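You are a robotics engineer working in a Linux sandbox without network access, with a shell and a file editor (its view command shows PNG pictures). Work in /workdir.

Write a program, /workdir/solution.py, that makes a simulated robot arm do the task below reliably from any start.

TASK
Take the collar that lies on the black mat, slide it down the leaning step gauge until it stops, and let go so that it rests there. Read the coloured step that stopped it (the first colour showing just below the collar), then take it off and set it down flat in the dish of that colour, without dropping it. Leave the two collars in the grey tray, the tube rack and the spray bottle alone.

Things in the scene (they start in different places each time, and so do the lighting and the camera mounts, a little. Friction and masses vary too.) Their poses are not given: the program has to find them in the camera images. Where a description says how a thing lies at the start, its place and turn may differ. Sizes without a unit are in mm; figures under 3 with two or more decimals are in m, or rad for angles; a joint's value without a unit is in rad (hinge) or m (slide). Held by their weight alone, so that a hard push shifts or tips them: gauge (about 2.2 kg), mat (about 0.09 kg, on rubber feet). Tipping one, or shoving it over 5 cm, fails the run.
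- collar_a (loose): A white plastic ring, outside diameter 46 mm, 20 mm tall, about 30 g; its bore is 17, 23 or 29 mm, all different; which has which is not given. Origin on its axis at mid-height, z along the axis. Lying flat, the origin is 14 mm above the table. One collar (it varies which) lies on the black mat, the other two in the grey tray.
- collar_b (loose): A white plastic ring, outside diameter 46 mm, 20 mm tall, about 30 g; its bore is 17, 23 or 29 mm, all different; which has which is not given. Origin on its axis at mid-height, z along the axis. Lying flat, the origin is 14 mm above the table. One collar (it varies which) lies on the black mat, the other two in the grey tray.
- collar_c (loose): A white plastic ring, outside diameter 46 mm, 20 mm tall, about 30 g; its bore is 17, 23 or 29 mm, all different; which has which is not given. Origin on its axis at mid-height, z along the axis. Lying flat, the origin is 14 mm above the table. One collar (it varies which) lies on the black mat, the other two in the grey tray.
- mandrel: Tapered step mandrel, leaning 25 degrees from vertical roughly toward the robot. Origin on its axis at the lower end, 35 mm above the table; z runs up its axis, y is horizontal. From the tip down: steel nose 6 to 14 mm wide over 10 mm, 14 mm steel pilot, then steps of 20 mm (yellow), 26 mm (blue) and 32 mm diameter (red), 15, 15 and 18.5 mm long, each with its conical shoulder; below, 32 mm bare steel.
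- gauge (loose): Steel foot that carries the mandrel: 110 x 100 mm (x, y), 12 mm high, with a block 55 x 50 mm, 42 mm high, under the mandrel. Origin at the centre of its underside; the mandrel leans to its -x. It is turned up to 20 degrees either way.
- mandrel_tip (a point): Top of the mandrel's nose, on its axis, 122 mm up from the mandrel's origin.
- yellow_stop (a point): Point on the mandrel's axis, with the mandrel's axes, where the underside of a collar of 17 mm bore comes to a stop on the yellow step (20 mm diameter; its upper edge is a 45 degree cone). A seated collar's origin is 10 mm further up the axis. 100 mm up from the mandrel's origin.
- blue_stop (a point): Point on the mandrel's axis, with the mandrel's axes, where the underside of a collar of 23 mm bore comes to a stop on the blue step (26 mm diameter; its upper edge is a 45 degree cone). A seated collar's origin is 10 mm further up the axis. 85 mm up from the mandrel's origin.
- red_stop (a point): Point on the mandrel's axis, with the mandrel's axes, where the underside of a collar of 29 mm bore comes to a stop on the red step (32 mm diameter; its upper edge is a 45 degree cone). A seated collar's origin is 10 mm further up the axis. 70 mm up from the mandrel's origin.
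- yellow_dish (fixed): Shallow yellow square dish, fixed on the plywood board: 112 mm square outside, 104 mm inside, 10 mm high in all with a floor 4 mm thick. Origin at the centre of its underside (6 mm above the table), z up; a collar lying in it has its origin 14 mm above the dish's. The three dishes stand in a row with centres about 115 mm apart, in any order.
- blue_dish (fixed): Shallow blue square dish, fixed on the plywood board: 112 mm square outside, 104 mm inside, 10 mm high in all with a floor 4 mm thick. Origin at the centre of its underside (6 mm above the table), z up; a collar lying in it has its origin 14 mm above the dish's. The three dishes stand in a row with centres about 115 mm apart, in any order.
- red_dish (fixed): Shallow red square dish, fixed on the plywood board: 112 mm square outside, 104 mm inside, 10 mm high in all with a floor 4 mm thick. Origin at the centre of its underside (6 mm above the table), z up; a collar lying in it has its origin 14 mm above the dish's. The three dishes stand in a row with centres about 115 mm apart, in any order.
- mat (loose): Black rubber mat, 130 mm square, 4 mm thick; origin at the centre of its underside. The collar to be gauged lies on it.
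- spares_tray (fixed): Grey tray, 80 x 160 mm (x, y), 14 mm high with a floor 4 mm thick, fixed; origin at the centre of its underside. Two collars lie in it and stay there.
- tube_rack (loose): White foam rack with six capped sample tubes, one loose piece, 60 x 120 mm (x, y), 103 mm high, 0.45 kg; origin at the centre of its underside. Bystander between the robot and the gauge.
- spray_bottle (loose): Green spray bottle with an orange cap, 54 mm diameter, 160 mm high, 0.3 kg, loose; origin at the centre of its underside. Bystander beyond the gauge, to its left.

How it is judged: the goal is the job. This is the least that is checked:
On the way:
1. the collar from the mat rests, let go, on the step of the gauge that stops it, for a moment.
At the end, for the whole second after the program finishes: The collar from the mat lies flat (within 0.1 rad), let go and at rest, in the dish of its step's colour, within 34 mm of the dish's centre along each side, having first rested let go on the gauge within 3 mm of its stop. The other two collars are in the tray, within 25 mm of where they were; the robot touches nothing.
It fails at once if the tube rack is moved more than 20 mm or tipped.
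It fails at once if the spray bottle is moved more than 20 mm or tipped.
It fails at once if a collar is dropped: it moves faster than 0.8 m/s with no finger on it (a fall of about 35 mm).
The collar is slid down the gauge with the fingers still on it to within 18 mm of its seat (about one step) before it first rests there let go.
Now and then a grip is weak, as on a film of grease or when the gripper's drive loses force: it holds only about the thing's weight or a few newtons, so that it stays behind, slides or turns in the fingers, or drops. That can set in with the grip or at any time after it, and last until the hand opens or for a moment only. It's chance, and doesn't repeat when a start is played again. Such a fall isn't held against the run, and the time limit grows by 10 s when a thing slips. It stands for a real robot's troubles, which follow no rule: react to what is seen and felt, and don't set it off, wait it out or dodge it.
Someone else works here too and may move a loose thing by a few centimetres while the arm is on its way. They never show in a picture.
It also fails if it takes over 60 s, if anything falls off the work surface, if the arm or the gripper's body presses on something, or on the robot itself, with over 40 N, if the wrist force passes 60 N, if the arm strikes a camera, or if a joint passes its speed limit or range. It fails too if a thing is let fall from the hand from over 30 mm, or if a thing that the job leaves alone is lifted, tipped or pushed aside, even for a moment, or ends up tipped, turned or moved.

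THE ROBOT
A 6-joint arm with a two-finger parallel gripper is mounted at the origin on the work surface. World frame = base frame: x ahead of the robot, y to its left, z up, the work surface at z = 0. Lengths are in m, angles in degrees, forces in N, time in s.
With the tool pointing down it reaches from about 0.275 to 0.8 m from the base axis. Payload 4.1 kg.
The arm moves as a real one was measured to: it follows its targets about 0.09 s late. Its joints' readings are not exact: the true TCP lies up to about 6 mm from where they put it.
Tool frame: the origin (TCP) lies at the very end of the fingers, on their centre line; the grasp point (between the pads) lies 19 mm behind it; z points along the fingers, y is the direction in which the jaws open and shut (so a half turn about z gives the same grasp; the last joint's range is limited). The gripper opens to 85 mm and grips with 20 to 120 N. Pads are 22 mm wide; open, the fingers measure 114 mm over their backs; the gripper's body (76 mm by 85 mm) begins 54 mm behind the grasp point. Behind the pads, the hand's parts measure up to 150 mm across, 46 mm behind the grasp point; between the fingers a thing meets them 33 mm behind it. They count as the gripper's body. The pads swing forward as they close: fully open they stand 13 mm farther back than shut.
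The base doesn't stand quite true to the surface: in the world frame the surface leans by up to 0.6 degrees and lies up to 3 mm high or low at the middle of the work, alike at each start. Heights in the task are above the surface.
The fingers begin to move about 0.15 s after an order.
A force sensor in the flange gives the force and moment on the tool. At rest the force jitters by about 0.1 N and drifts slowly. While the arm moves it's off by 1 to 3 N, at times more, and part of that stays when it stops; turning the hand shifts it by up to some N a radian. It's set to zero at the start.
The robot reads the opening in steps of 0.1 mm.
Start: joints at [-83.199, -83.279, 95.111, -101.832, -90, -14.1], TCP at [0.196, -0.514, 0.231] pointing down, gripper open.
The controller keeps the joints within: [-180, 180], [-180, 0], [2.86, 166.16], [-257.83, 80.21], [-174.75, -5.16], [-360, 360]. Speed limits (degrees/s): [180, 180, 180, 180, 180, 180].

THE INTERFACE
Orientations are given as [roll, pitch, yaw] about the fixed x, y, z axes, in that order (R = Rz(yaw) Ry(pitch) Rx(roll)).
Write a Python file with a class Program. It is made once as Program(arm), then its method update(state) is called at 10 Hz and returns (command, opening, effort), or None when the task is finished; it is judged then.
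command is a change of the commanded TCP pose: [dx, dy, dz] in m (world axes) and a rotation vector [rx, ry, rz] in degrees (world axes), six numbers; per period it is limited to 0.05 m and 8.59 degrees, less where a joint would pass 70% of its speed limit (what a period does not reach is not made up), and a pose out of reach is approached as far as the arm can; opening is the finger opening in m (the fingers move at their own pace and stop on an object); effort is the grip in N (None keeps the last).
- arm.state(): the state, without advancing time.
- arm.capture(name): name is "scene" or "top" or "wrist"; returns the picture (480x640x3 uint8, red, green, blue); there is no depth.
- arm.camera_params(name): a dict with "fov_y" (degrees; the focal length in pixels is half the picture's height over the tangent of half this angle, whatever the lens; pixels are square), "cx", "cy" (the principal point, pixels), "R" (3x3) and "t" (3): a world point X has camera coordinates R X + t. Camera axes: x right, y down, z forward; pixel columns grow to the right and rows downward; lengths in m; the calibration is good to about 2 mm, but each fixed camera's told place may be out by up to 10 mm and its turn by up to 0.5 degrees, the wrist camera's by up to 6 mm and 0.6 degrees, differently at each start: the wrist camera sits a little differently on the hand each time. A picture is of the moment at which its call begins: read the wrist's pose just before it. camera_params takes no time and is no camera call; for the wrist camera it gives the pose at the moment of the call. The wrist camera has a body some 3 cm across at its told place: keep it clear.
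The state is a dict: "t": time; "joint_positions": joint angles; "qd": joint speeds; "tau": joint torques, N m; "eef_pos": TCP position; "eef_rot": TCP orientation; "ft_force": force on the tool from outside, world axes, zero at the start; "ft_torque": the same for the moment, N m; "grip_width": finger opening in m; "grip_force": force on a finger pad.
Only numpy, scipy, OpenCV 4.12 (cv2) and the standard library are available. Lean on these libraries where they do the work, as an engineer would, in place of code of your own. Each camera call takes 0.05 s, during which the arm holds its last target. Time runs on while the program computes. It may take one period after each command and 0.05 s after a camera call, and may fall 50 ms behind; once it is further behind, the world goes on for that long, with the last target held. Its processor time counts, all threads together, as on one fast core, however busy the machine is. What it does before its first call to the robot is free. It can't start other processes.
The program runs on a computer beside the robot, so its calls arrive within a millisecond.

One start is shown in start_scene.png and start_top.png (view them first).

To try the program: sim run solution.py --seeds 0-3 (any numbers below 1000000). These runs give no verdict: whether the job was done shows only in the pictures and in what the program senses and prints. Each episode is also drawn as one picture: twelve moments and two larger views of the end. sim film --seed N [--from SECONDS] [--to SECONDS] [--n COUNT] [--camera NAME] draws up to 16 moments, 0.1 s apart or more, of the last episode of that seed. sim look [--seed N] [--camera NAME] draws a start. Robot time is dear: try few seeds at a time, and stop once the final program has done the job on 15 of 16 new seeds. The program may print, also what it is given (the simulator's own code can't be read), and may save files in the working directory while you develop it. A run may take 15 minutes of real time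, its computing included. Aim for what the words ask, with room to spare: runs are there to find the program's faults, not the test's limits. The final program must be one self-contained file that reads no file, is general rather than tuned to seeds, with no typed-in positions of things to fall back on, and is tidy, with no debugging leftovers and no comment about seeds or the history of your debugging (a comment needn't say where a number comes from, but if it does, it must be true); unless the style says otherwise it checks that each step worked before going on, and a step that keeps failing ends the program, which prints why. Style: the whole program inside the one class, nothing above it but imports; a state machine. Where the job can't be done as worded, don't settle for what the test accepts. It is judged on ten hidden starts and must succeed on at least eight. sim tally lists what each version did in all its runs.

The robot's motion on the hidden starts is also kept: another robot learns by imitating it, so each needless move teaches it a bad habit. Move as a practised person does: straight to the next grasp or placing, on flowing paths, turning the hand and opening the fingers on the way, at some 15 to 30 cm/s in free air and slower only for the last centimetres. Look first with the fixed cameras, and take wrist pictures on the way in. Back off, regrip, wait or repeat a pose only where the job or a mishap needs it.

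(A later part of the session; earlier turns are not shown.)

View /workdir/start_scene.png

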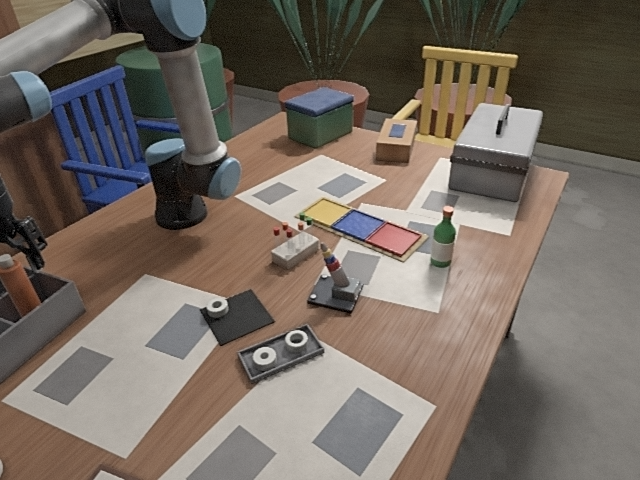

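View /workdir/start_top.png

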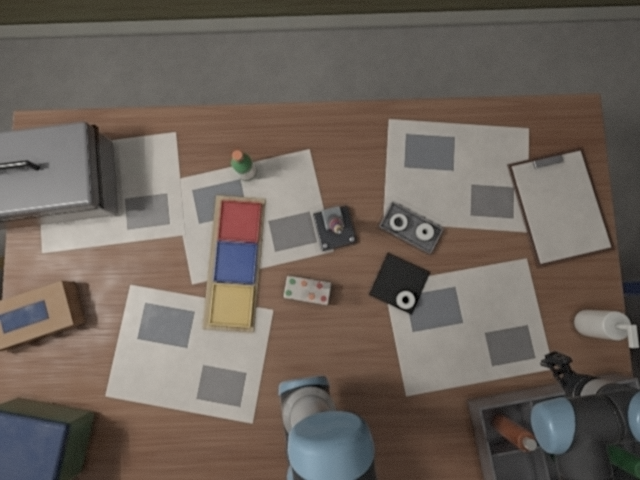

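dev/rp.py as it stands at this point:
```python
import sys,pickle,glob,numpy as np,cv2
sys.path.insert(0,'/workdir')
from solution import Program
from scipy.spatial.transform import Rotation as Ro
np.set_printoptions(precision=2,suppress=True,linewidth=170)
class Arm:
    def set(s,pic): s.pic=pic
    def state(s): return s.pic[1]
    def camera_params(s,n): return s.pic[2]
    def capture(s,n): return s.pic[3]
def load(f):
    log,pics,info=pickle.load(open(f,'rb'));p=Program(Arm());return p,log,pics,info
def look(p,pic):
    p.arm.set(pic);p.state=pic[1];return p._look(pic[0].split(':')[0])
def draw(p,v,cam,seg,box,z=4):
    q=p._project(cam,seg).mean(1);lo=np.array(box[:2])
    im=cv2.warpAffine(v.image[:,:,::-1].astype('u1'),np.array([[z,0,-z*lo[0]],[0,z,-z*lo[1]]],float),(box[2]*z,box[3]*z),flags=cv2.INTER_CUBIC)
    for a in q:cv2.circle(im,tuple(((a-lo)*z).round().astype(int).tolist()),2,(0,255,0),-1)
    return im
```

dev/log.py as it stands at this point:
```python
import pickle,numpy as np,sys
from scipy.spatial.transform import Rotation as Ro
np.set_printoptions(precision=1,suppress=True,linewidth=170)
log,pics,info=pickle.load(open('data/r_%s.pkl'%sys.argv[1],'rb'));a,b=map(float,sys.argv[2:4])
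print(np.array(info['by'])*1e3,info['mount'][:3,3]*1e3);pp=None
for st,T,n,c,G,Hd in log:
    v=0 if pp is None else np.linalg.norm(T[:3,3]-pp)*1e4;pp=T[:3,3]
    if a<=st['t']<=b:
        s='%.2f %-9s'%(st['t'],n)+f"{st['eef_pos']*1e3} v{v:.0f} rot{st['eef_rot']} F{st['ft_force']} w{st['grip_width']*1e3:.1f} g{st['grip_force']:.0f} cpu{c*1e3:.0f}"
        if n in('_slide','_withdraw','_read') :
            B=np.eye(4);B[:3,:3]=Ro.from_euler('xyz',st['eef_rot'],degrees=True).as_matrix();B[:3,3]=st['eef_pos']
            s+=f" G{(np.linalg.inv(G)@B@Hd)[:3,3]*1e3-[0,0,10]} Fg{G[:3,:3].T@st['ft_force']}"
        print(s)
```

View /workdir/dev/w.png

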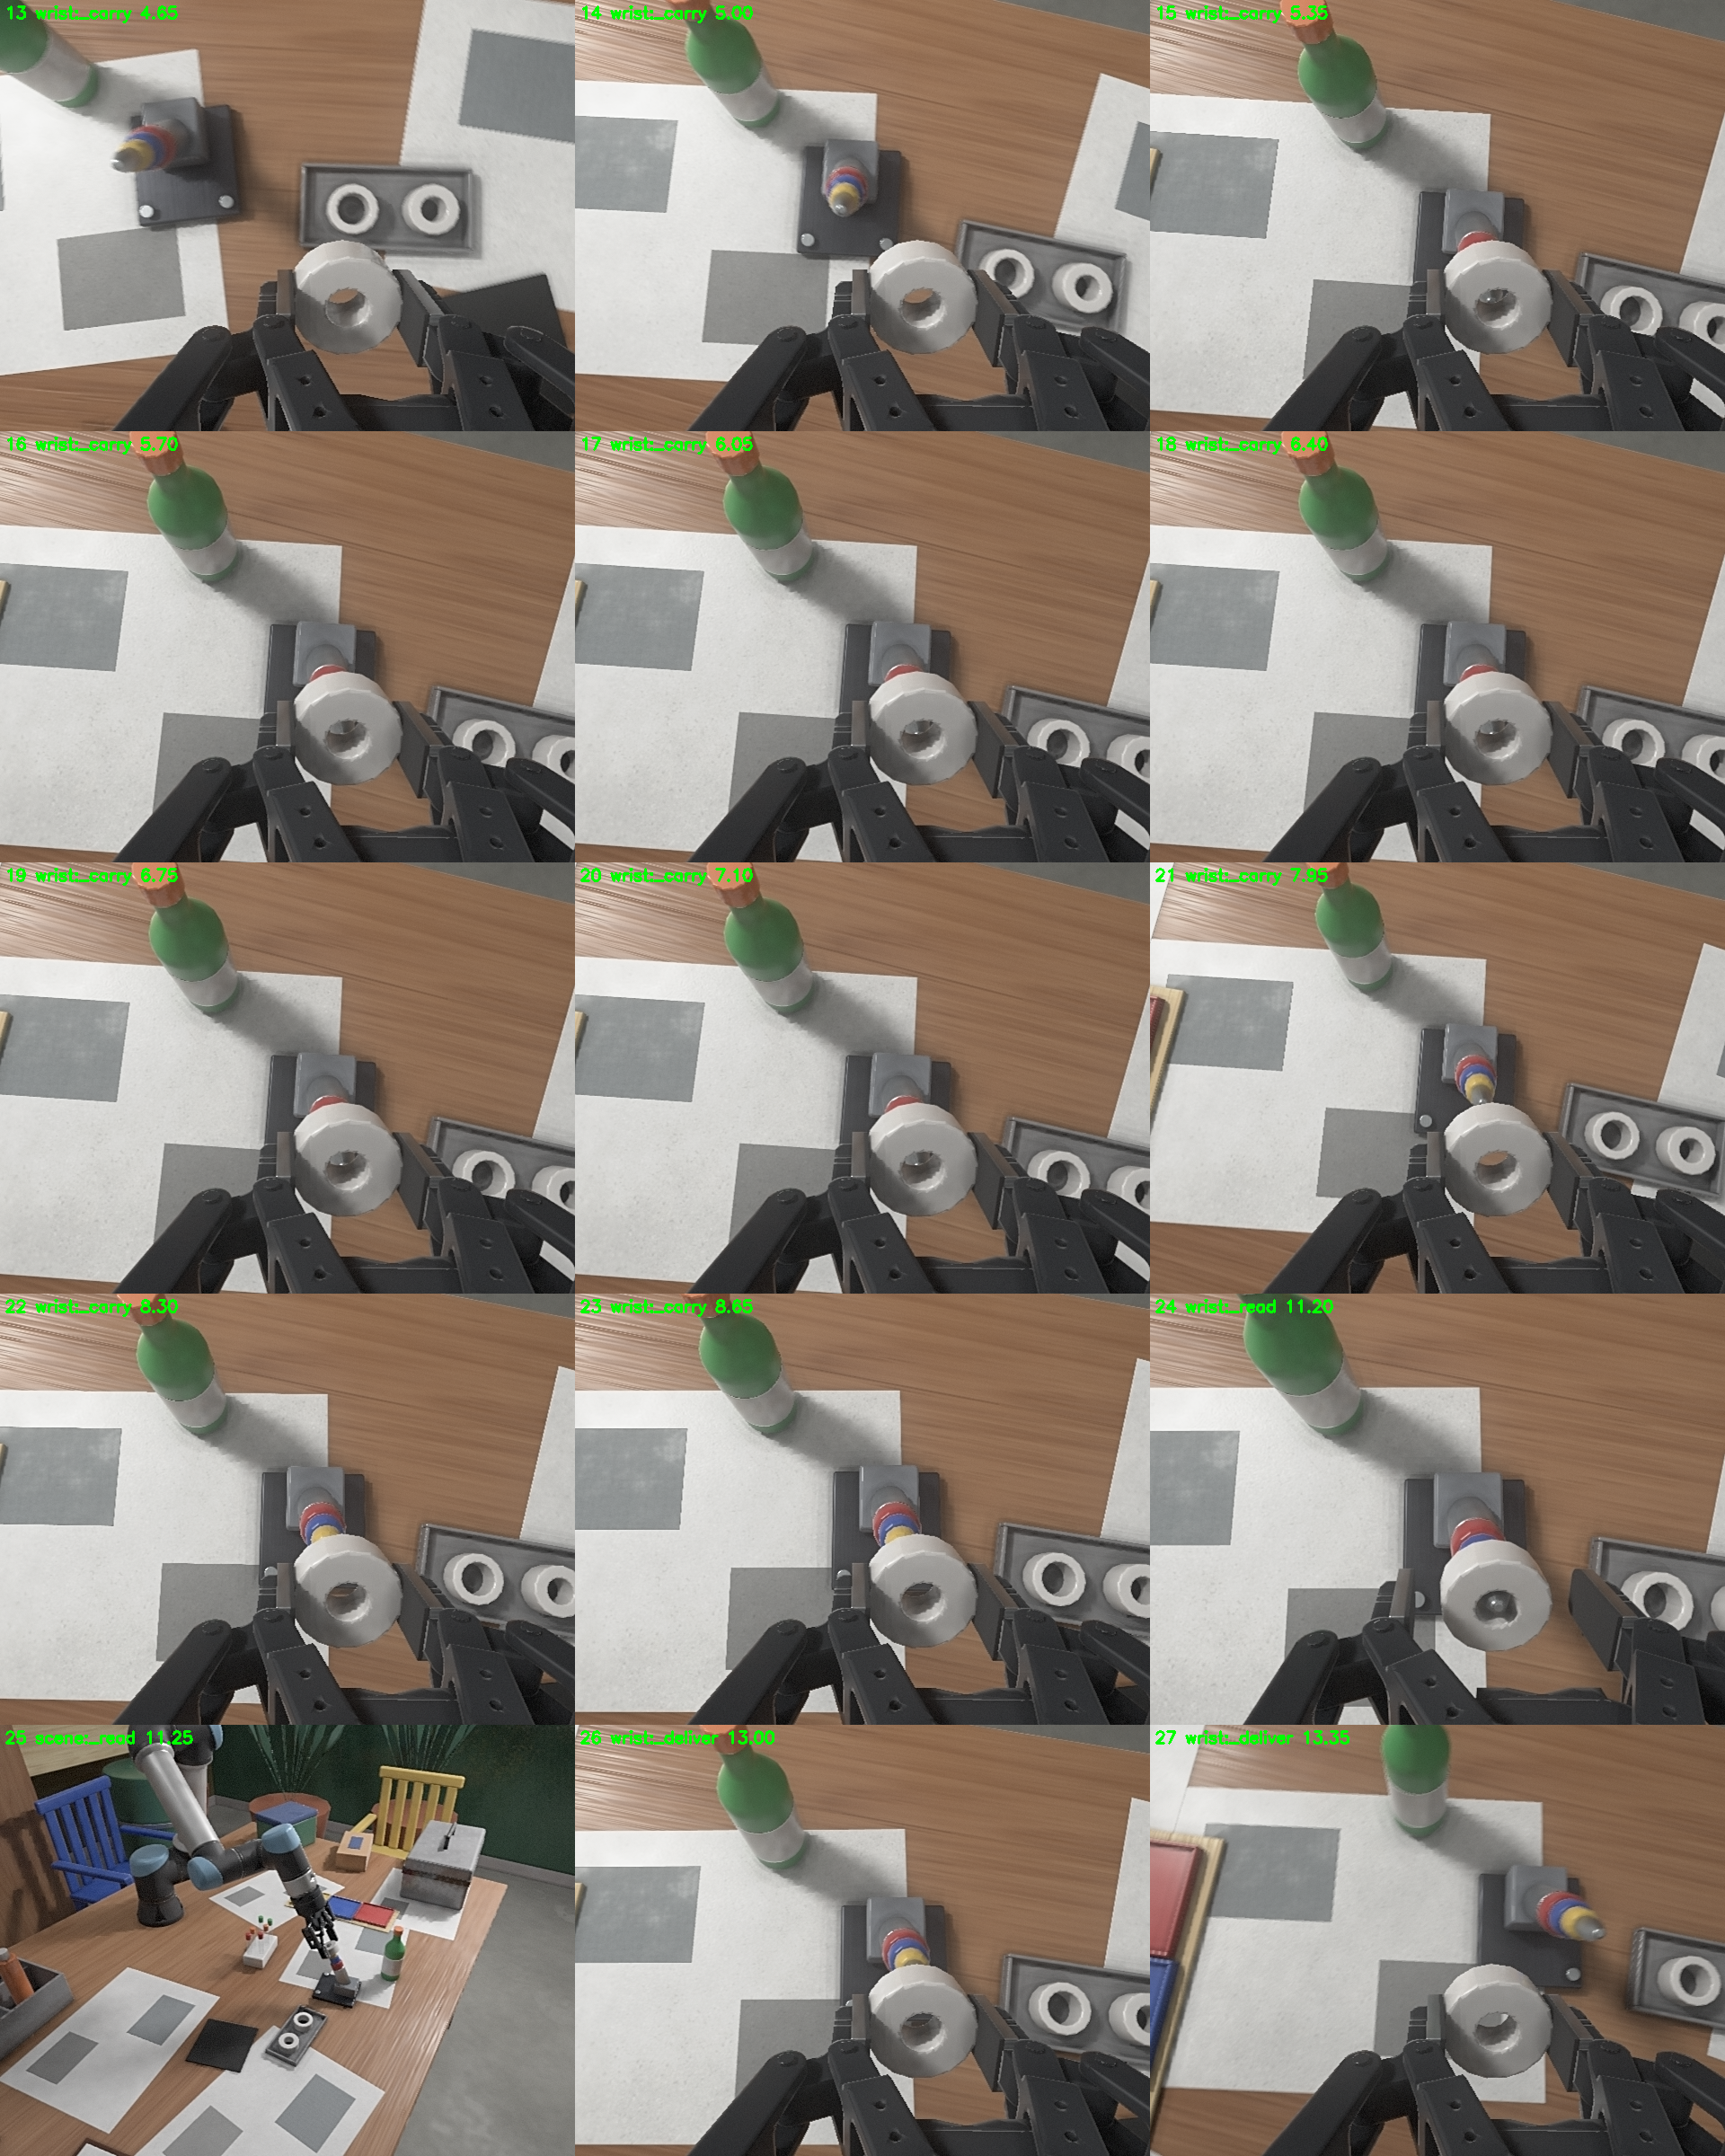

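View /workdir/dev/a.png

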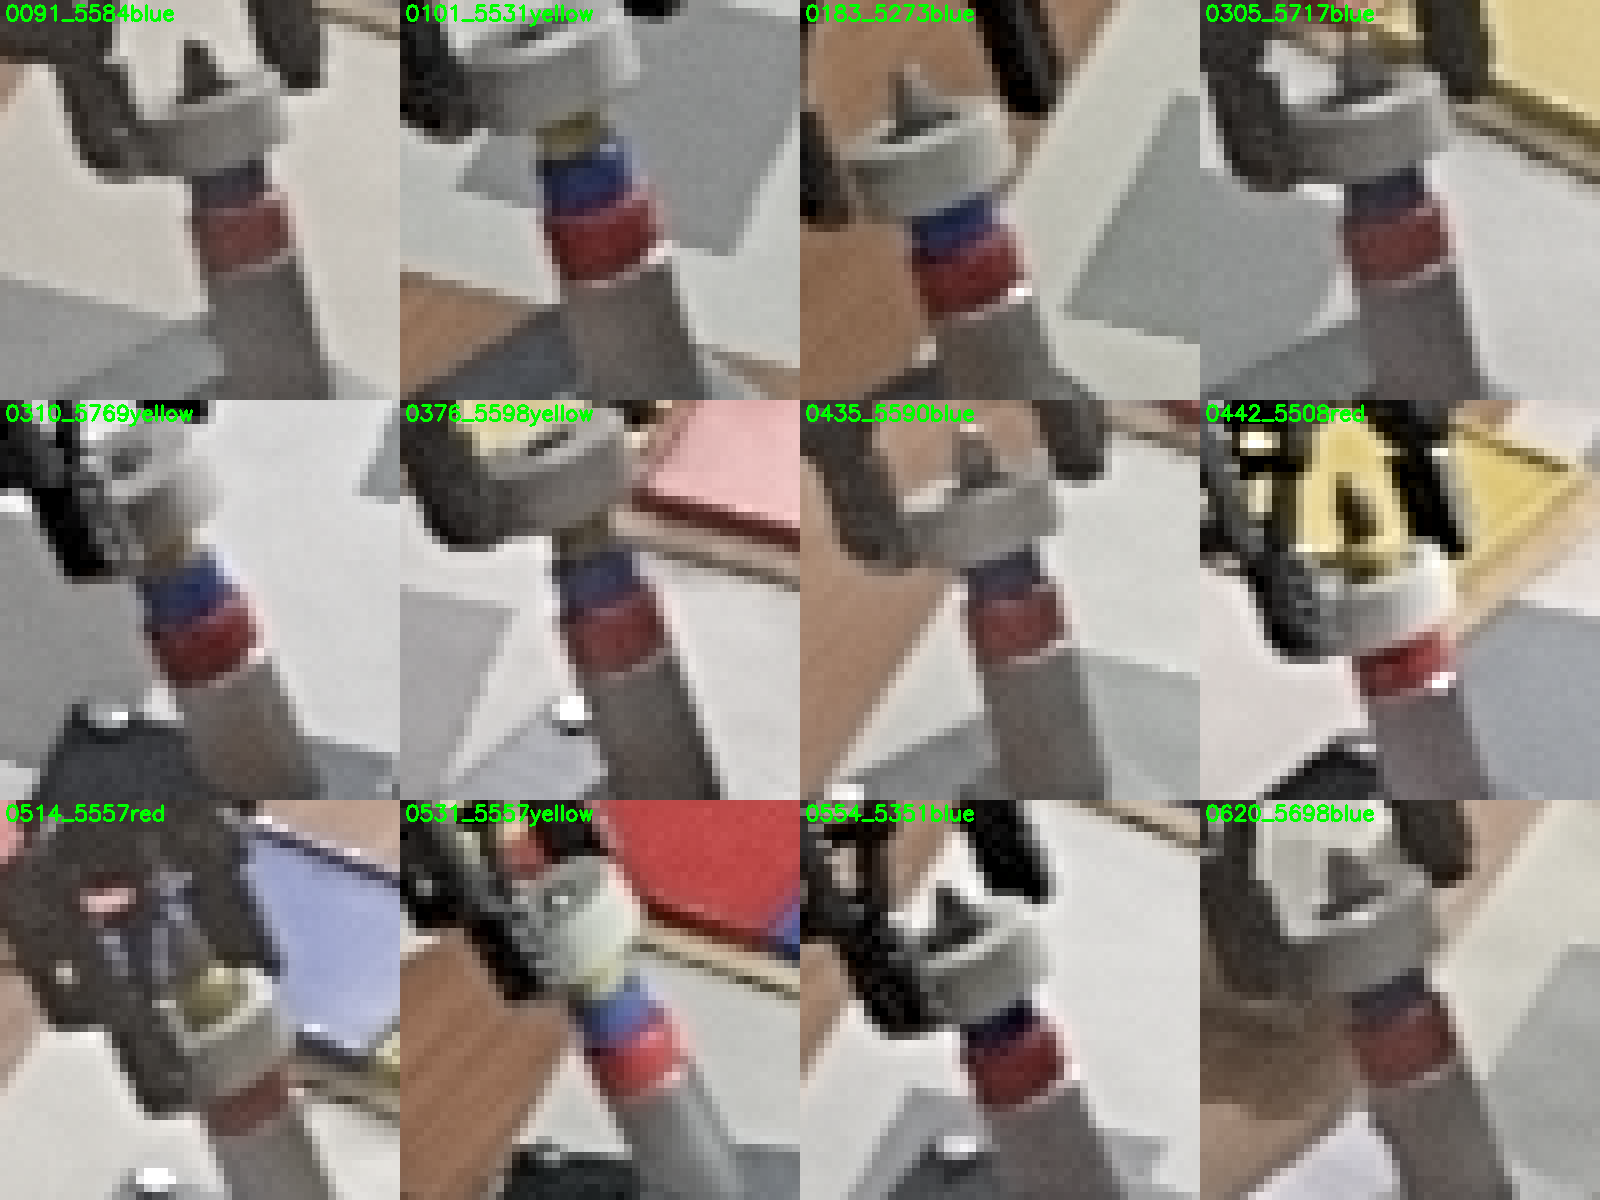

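```bash
cd /workdir; cat > dev/t9.py <<'E'
from rp import *
ims=[]
for f in sorted(glob.glob('data/r_*.pkl')):
    p,log,pics,info=load(f);p.size=info['size']
    F=np.array([np.linalg.norm(l[0]['ft_force']) for l in log]);pk={}
    for l,x in zip(log,F):pk[l[2]]=max(pk.get(l[2],0),round(x))
    print(f,p.size,pk,'zmax',max(l[1][2,3] for l in log if l[2]=='_carry').round(3),max(l[1][2,3] for l in log if l[2]=='_deliver').round(3))
    pic=[q for q in pics if q[0]=='scene:_read'][0];v=look(p,pic);p.gauge=p._belief([l[4] for l in log if l[2]=='_read'][0],[1]*3,[1]*3)
    sp=p._step_spots(v,p.gauge.pose);C=p._along(p.SEATS[p.size]);c,a=C[:3,3],C[:3,2];t=np.cross(a,np.cross(p._eye(v.world)-c,a));sp['white']=c+.023*t/np.linalg.norm(t)
    px={n:p._project(v.world,s) for n,s in sp.items()};w=p._grid([12,12,0],1.)[None,:,:2];red=p._tint(v.image,'red')
    r=p._sample(cv2.blur(red,(5,5))-cv2.blur(red,(19,19)),px['red']+w)[0];pa=w[0,r>.8*r.max()].mean(0)+p._grid([2,2,0],1.)[:,:2]
    S={n:p._sample(v.image,(q+pa)[None])[0] for n,q in px.items()};yb=lambda s:((s[:,0]+s[:,1])/2-s[:,2])/(s.sum(1)+30)
    wh=np.median(S['white'],0);w0=np.median(yb(S['white']))
    print('    red %.2f'%r.max(),'old',[round(float(np.percentile(p._tint(S[n]*wh.mean()/wh,n),80)),3) for n in('blue','yellow')],'new %.3f %.3f'%(np.percentile(w0-yb(S['blue']),80),np.percentile(yb(S['yellow'])-w0,80)),wh)
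    top=look(p,pics[0]);pl=p._plan_view(top,np.array([.3,-.15]),np.array([.9,.25]),.1,.002)
    g=np.clip(p._tint(pl,'green')*2000+60,0,255);rr=np.clip(p._tint(pl,'red')*1000+30,0,255)
    ims.append(np.vstack([pl[:,:,::-1],np.dstack([g*0,g,rr])]).astype('u1'))
cv2.imwrite('dev/w.png',np.vstack([np.hstack(ims[:6]),np.hstack(ims[6:12])]))
E
python3 dev/t9.py; python3 dev/log.py 0442_5508 12.3 13.3;python3 dev/log.py 0442_5508 2.2 3.2
```

View /workdir/dev/w.png

```text
data/r_0091_5584.pkl blue {'_reach': 3, '_grip': 8, '_carry': 8, '_slide': 13, '_read': 12, '_withdraw': 3, '_deliver': 18, '_leave': 3, 'end': 2} zmax 0.188 0.169
    red 0.10 old [0.024, -0.0] new 0.030 0.002 [114.42 111.12 106.12]
data/r_0101_5531.pkl yellow {'_reach': 3, '_grip': 6, '_carry': 6, '_slide': 10, '_read': 10, '_withdraw': 3, '_deliver': 11, '_leave': 3, 'end': 1} zmax 0.187 0.168
    red 0.20 old [0.168, 0.067] new 0.179 0.093 [116.78 116.42 113.78]
data/r_0183_5273.pkl blue {'_reach': 3, '_grip': 7, '_carry': 7, '_slide': 12, '_read': 12, '_withdraw': 4, '_deliver': 14, '_leave': 2, 'end': 2} zmax 0.187 0.169
    red 0.19 old [0.18, 0.001] new 0.191 0.001 [115.73 115.69 108.69]
data/r_0305_5717.pkl blue {'_reach': 4, '_grip': 8, '_carry': 4, '_slide': 13, '_read': 13, '_withdraw': 3, '_deliver': 21, '_leave': 4, 'end': 4} zmax 0.187 0.171
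    red 0.12 old [0.053, 0.0] new 0.057 0.001 [112.97 109.97 105.97]
data/r_0310_5769.pkl yellow {'_reach': 3, '_grip': 4, '_carry': 4, '_slide': 8, '_read': 8, '_withdraw': 4, '_deliver': 21, '_leave': 5, 'end': 4} zmax 0.202 0.174
    red 0.19 old [0.174, 0.024] new 0.183 0.032 [88.86 82.33 78.88]
data/r_0376_5598.pkl yellow {'_reach': 4, '_grip': 9, '_carry': 9, '_slide': 15, '_read': 14, '_withdraw': 4, '_deliver': 17, '_leave': 3, 'end': 2} zmax 0.246 0.166
    red 0.14 old [0.099, 0.031] new 0.103 0.049 [111.08 105.86 102.44]
data/r_0435_5590.pkl blue {'_reach': 5, '_grip': 10, '_carry': 10, '_slide': 16, '_read': 16, '_withdraw': 6, '_deliver': 13, '_leave': 8, 'end': 7} zmax 0.185 0.169
    red 0.12 old [0.047, 0.001] new 0.053 0.002 [130.69 125.93 121.17]
data/r_0442_5508.pkl red {'_reach': 4, '_grip': 4, '_carry': 5, '_slide': 13, '_read': 12, '_withdraw': 4, '_deliver': 29, '_leave': 3, 'end': 2} zmax 0.187 0.17
    red 0.19 old [0.001, 0.109] new 0.003 0.133 [150.48 144.92 141.17]
data/r_0514_5557.pkl red {'_reach': 3, '_grip': 8, '_carry': 8, '_slide': 12, '_read': 12, '_withdraw': 5, '_deliver': 15, '_leave': 8, 'end': 7} zmax 0.188 0.17
    red 0.07 old [-0.001, 0.062] new 0.002 0.064 [123.72 118.03 110.25]
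data/r_0531_5557.pkl yellow {'_reach': 4, '_grip': 7, '_carry': 7, '_slide': 16, '_read': 16, '_withdraw': 5, '_deliver': 20, '_leave': 7, 'end': 7} zmax 0.188 0.169
    red 0.21 old [0.154, 0.027] new 0.161 0.036 [166.57 170.57 161.45]
data/r_0554_5351.pkl blue {'_reach': 3, '_grip': 7, '_carry': 7, '_slide': 14, '_read': 14, '_withdraw': 4, '_deliver': 12, '_leave': 3, 'end': 1} zmax 0.187 0.171
    red 0.18 old [0.088, -0.0] new 0.105 0.002 [104.08 102.9   96.57]
data/r_0620_5698.pkl blue {'_reach': 4, '_grip': 6, '_carry': 6, '_slide': 14, '_read': 14, '_withdraw': 4, '_deliver': 22, '_leave': 5, 'end': 6} zmax 0.187 0.169
    red 0.09 old [0.022, 0.001] new 0.031 0.002 [115.79 112.99 108.38]
[[791.8 172.4 160.   35. ]] [ 4.1  1.7 -0.4]
12.30 _deliver [432.7 349.9  17.9] v12 rot[179.9   1.3  18.3] F[-1.3 -2.4  0. ] w43.9 g37 cpu0
12.40 _deliver [432.7 349.9  16.7] v12 rot[179.9   1.2  18.3] F[-0.7 -2.9  0.4] w43.9 g37 cpu0
12.50 _deliver [432.7 349.9  15.5] v12 rot[179.9   1.2  18.3] F[-0.7 -2.6 -0.1] w43.9 g37 cpu0
12.60 _deliver [432.7 349.9  14.3] v12 rot[179.9   1.2  18.3] F[-1.  -2.7  0.4] w43.9 g37 cpu0
12.70 _deliver [432.8 349.9  13.2] v12 rot[179.9   1.2  18.3] F[-1.  -3.   4.6] w43.9 g38 cpu0
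12.80 _deliver [433.3 350.2  12.8] v0 rot[179.9   1.1  18.3] F[-4.3 -4.8 21.6] w44.1 g39 cpu0
12.90 _deliver [433.8 350.4  12.7] v0 rot[179.9   1.   18.3] F[-6.  -5.2 27.6] w44.1 g40 cpu0
13.00 _deliver [433.2 350.2  11.9] v0 rot[179.9   1.1  18.3] F[-1.7 -3.1 -0.2] w49.9 g0 cpu0
13.10 _deliver [432.8 349.9  11.1] v0 rot[179.9   1.2  18.3] F[-1.2 -2.4  0.1] w64.5 g0 cpu0
13.20 _leave   [432.8 349.9  11. ] v52 rot[179.9   1.2  18.3] F[-0.9 -2.6 -0.1] w68.0 g0 cpu1
13.30 _leave   [432.6 349.8  12.3] v130 rot[179.9   1.3  18.3] F[-1.  -2.5 -0.8] w68.0 g0 cpu0
[[791.8 172.4 160.   35. ]] [ 4.1  1.7 -0.4]
2.20 _reach   [ 470.1 -301.    31.6] v69 rot[180.    0.2 -33. ] F[-1.1 -0.3 -0.6] w68.0 g0 cpu30
2.35 _reach   [ 470.4 -301.1   23.2] v69 rot[180.    0.2 -33. ] F[-1.  -0.9  1.2] w68.0 g0 cpu0
2.45 _reach   [ 470.5 -301.1   16.8] v50 rot[179.9   0.2 -33. ] F[-0.9 -1.3  0.8] w68.0 g0 cpu0
2.55 _grip    [ 470.5 -301.1   10.4] v0 rot[179.9   0.3 -33. ] F[-1.  -1.1  0.3] w68.0 g0 cpu0
2.65 _grip    [ 470.4 -301.     6.6] v0 rot[179.9   0.3 -33. ] F[-0.5 -1.7  0. ] w68.0 g0 cpu0
2.75 _grip    [ 470.5 -301.     6.1] v0 rot[179.9   0.3 -33. ] F[-0.6 -1.5 -0.1] w62.2 g0 cpu0
2.85 _grip    [ 470.5 -301.1    6.1] v0 rot[179.9   0.3 -33. ] F[-0.4 -1.6  0.3] w47.5 g0 cpu0
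2.95 _grip    [ 470.7 -301.2    6.4] v0 rot[179.9   0.2 -33. ] F[-1.1 -0.4  3.9] w44.1 g35 cpu0
3.05 _carry   [ 470.6 -301.1    6.3] v79 rot[179.9   0.2 -33. ] F[-1.2 -0.5  4. ] w44.1 g35 cpu0
3.15 _carry   [ 470.4 -300.9    8.3] v138 rot[180.    0.3 -33. ] F[-0.9 -1.8 -0.8] w44.1 g36 cpu0
```

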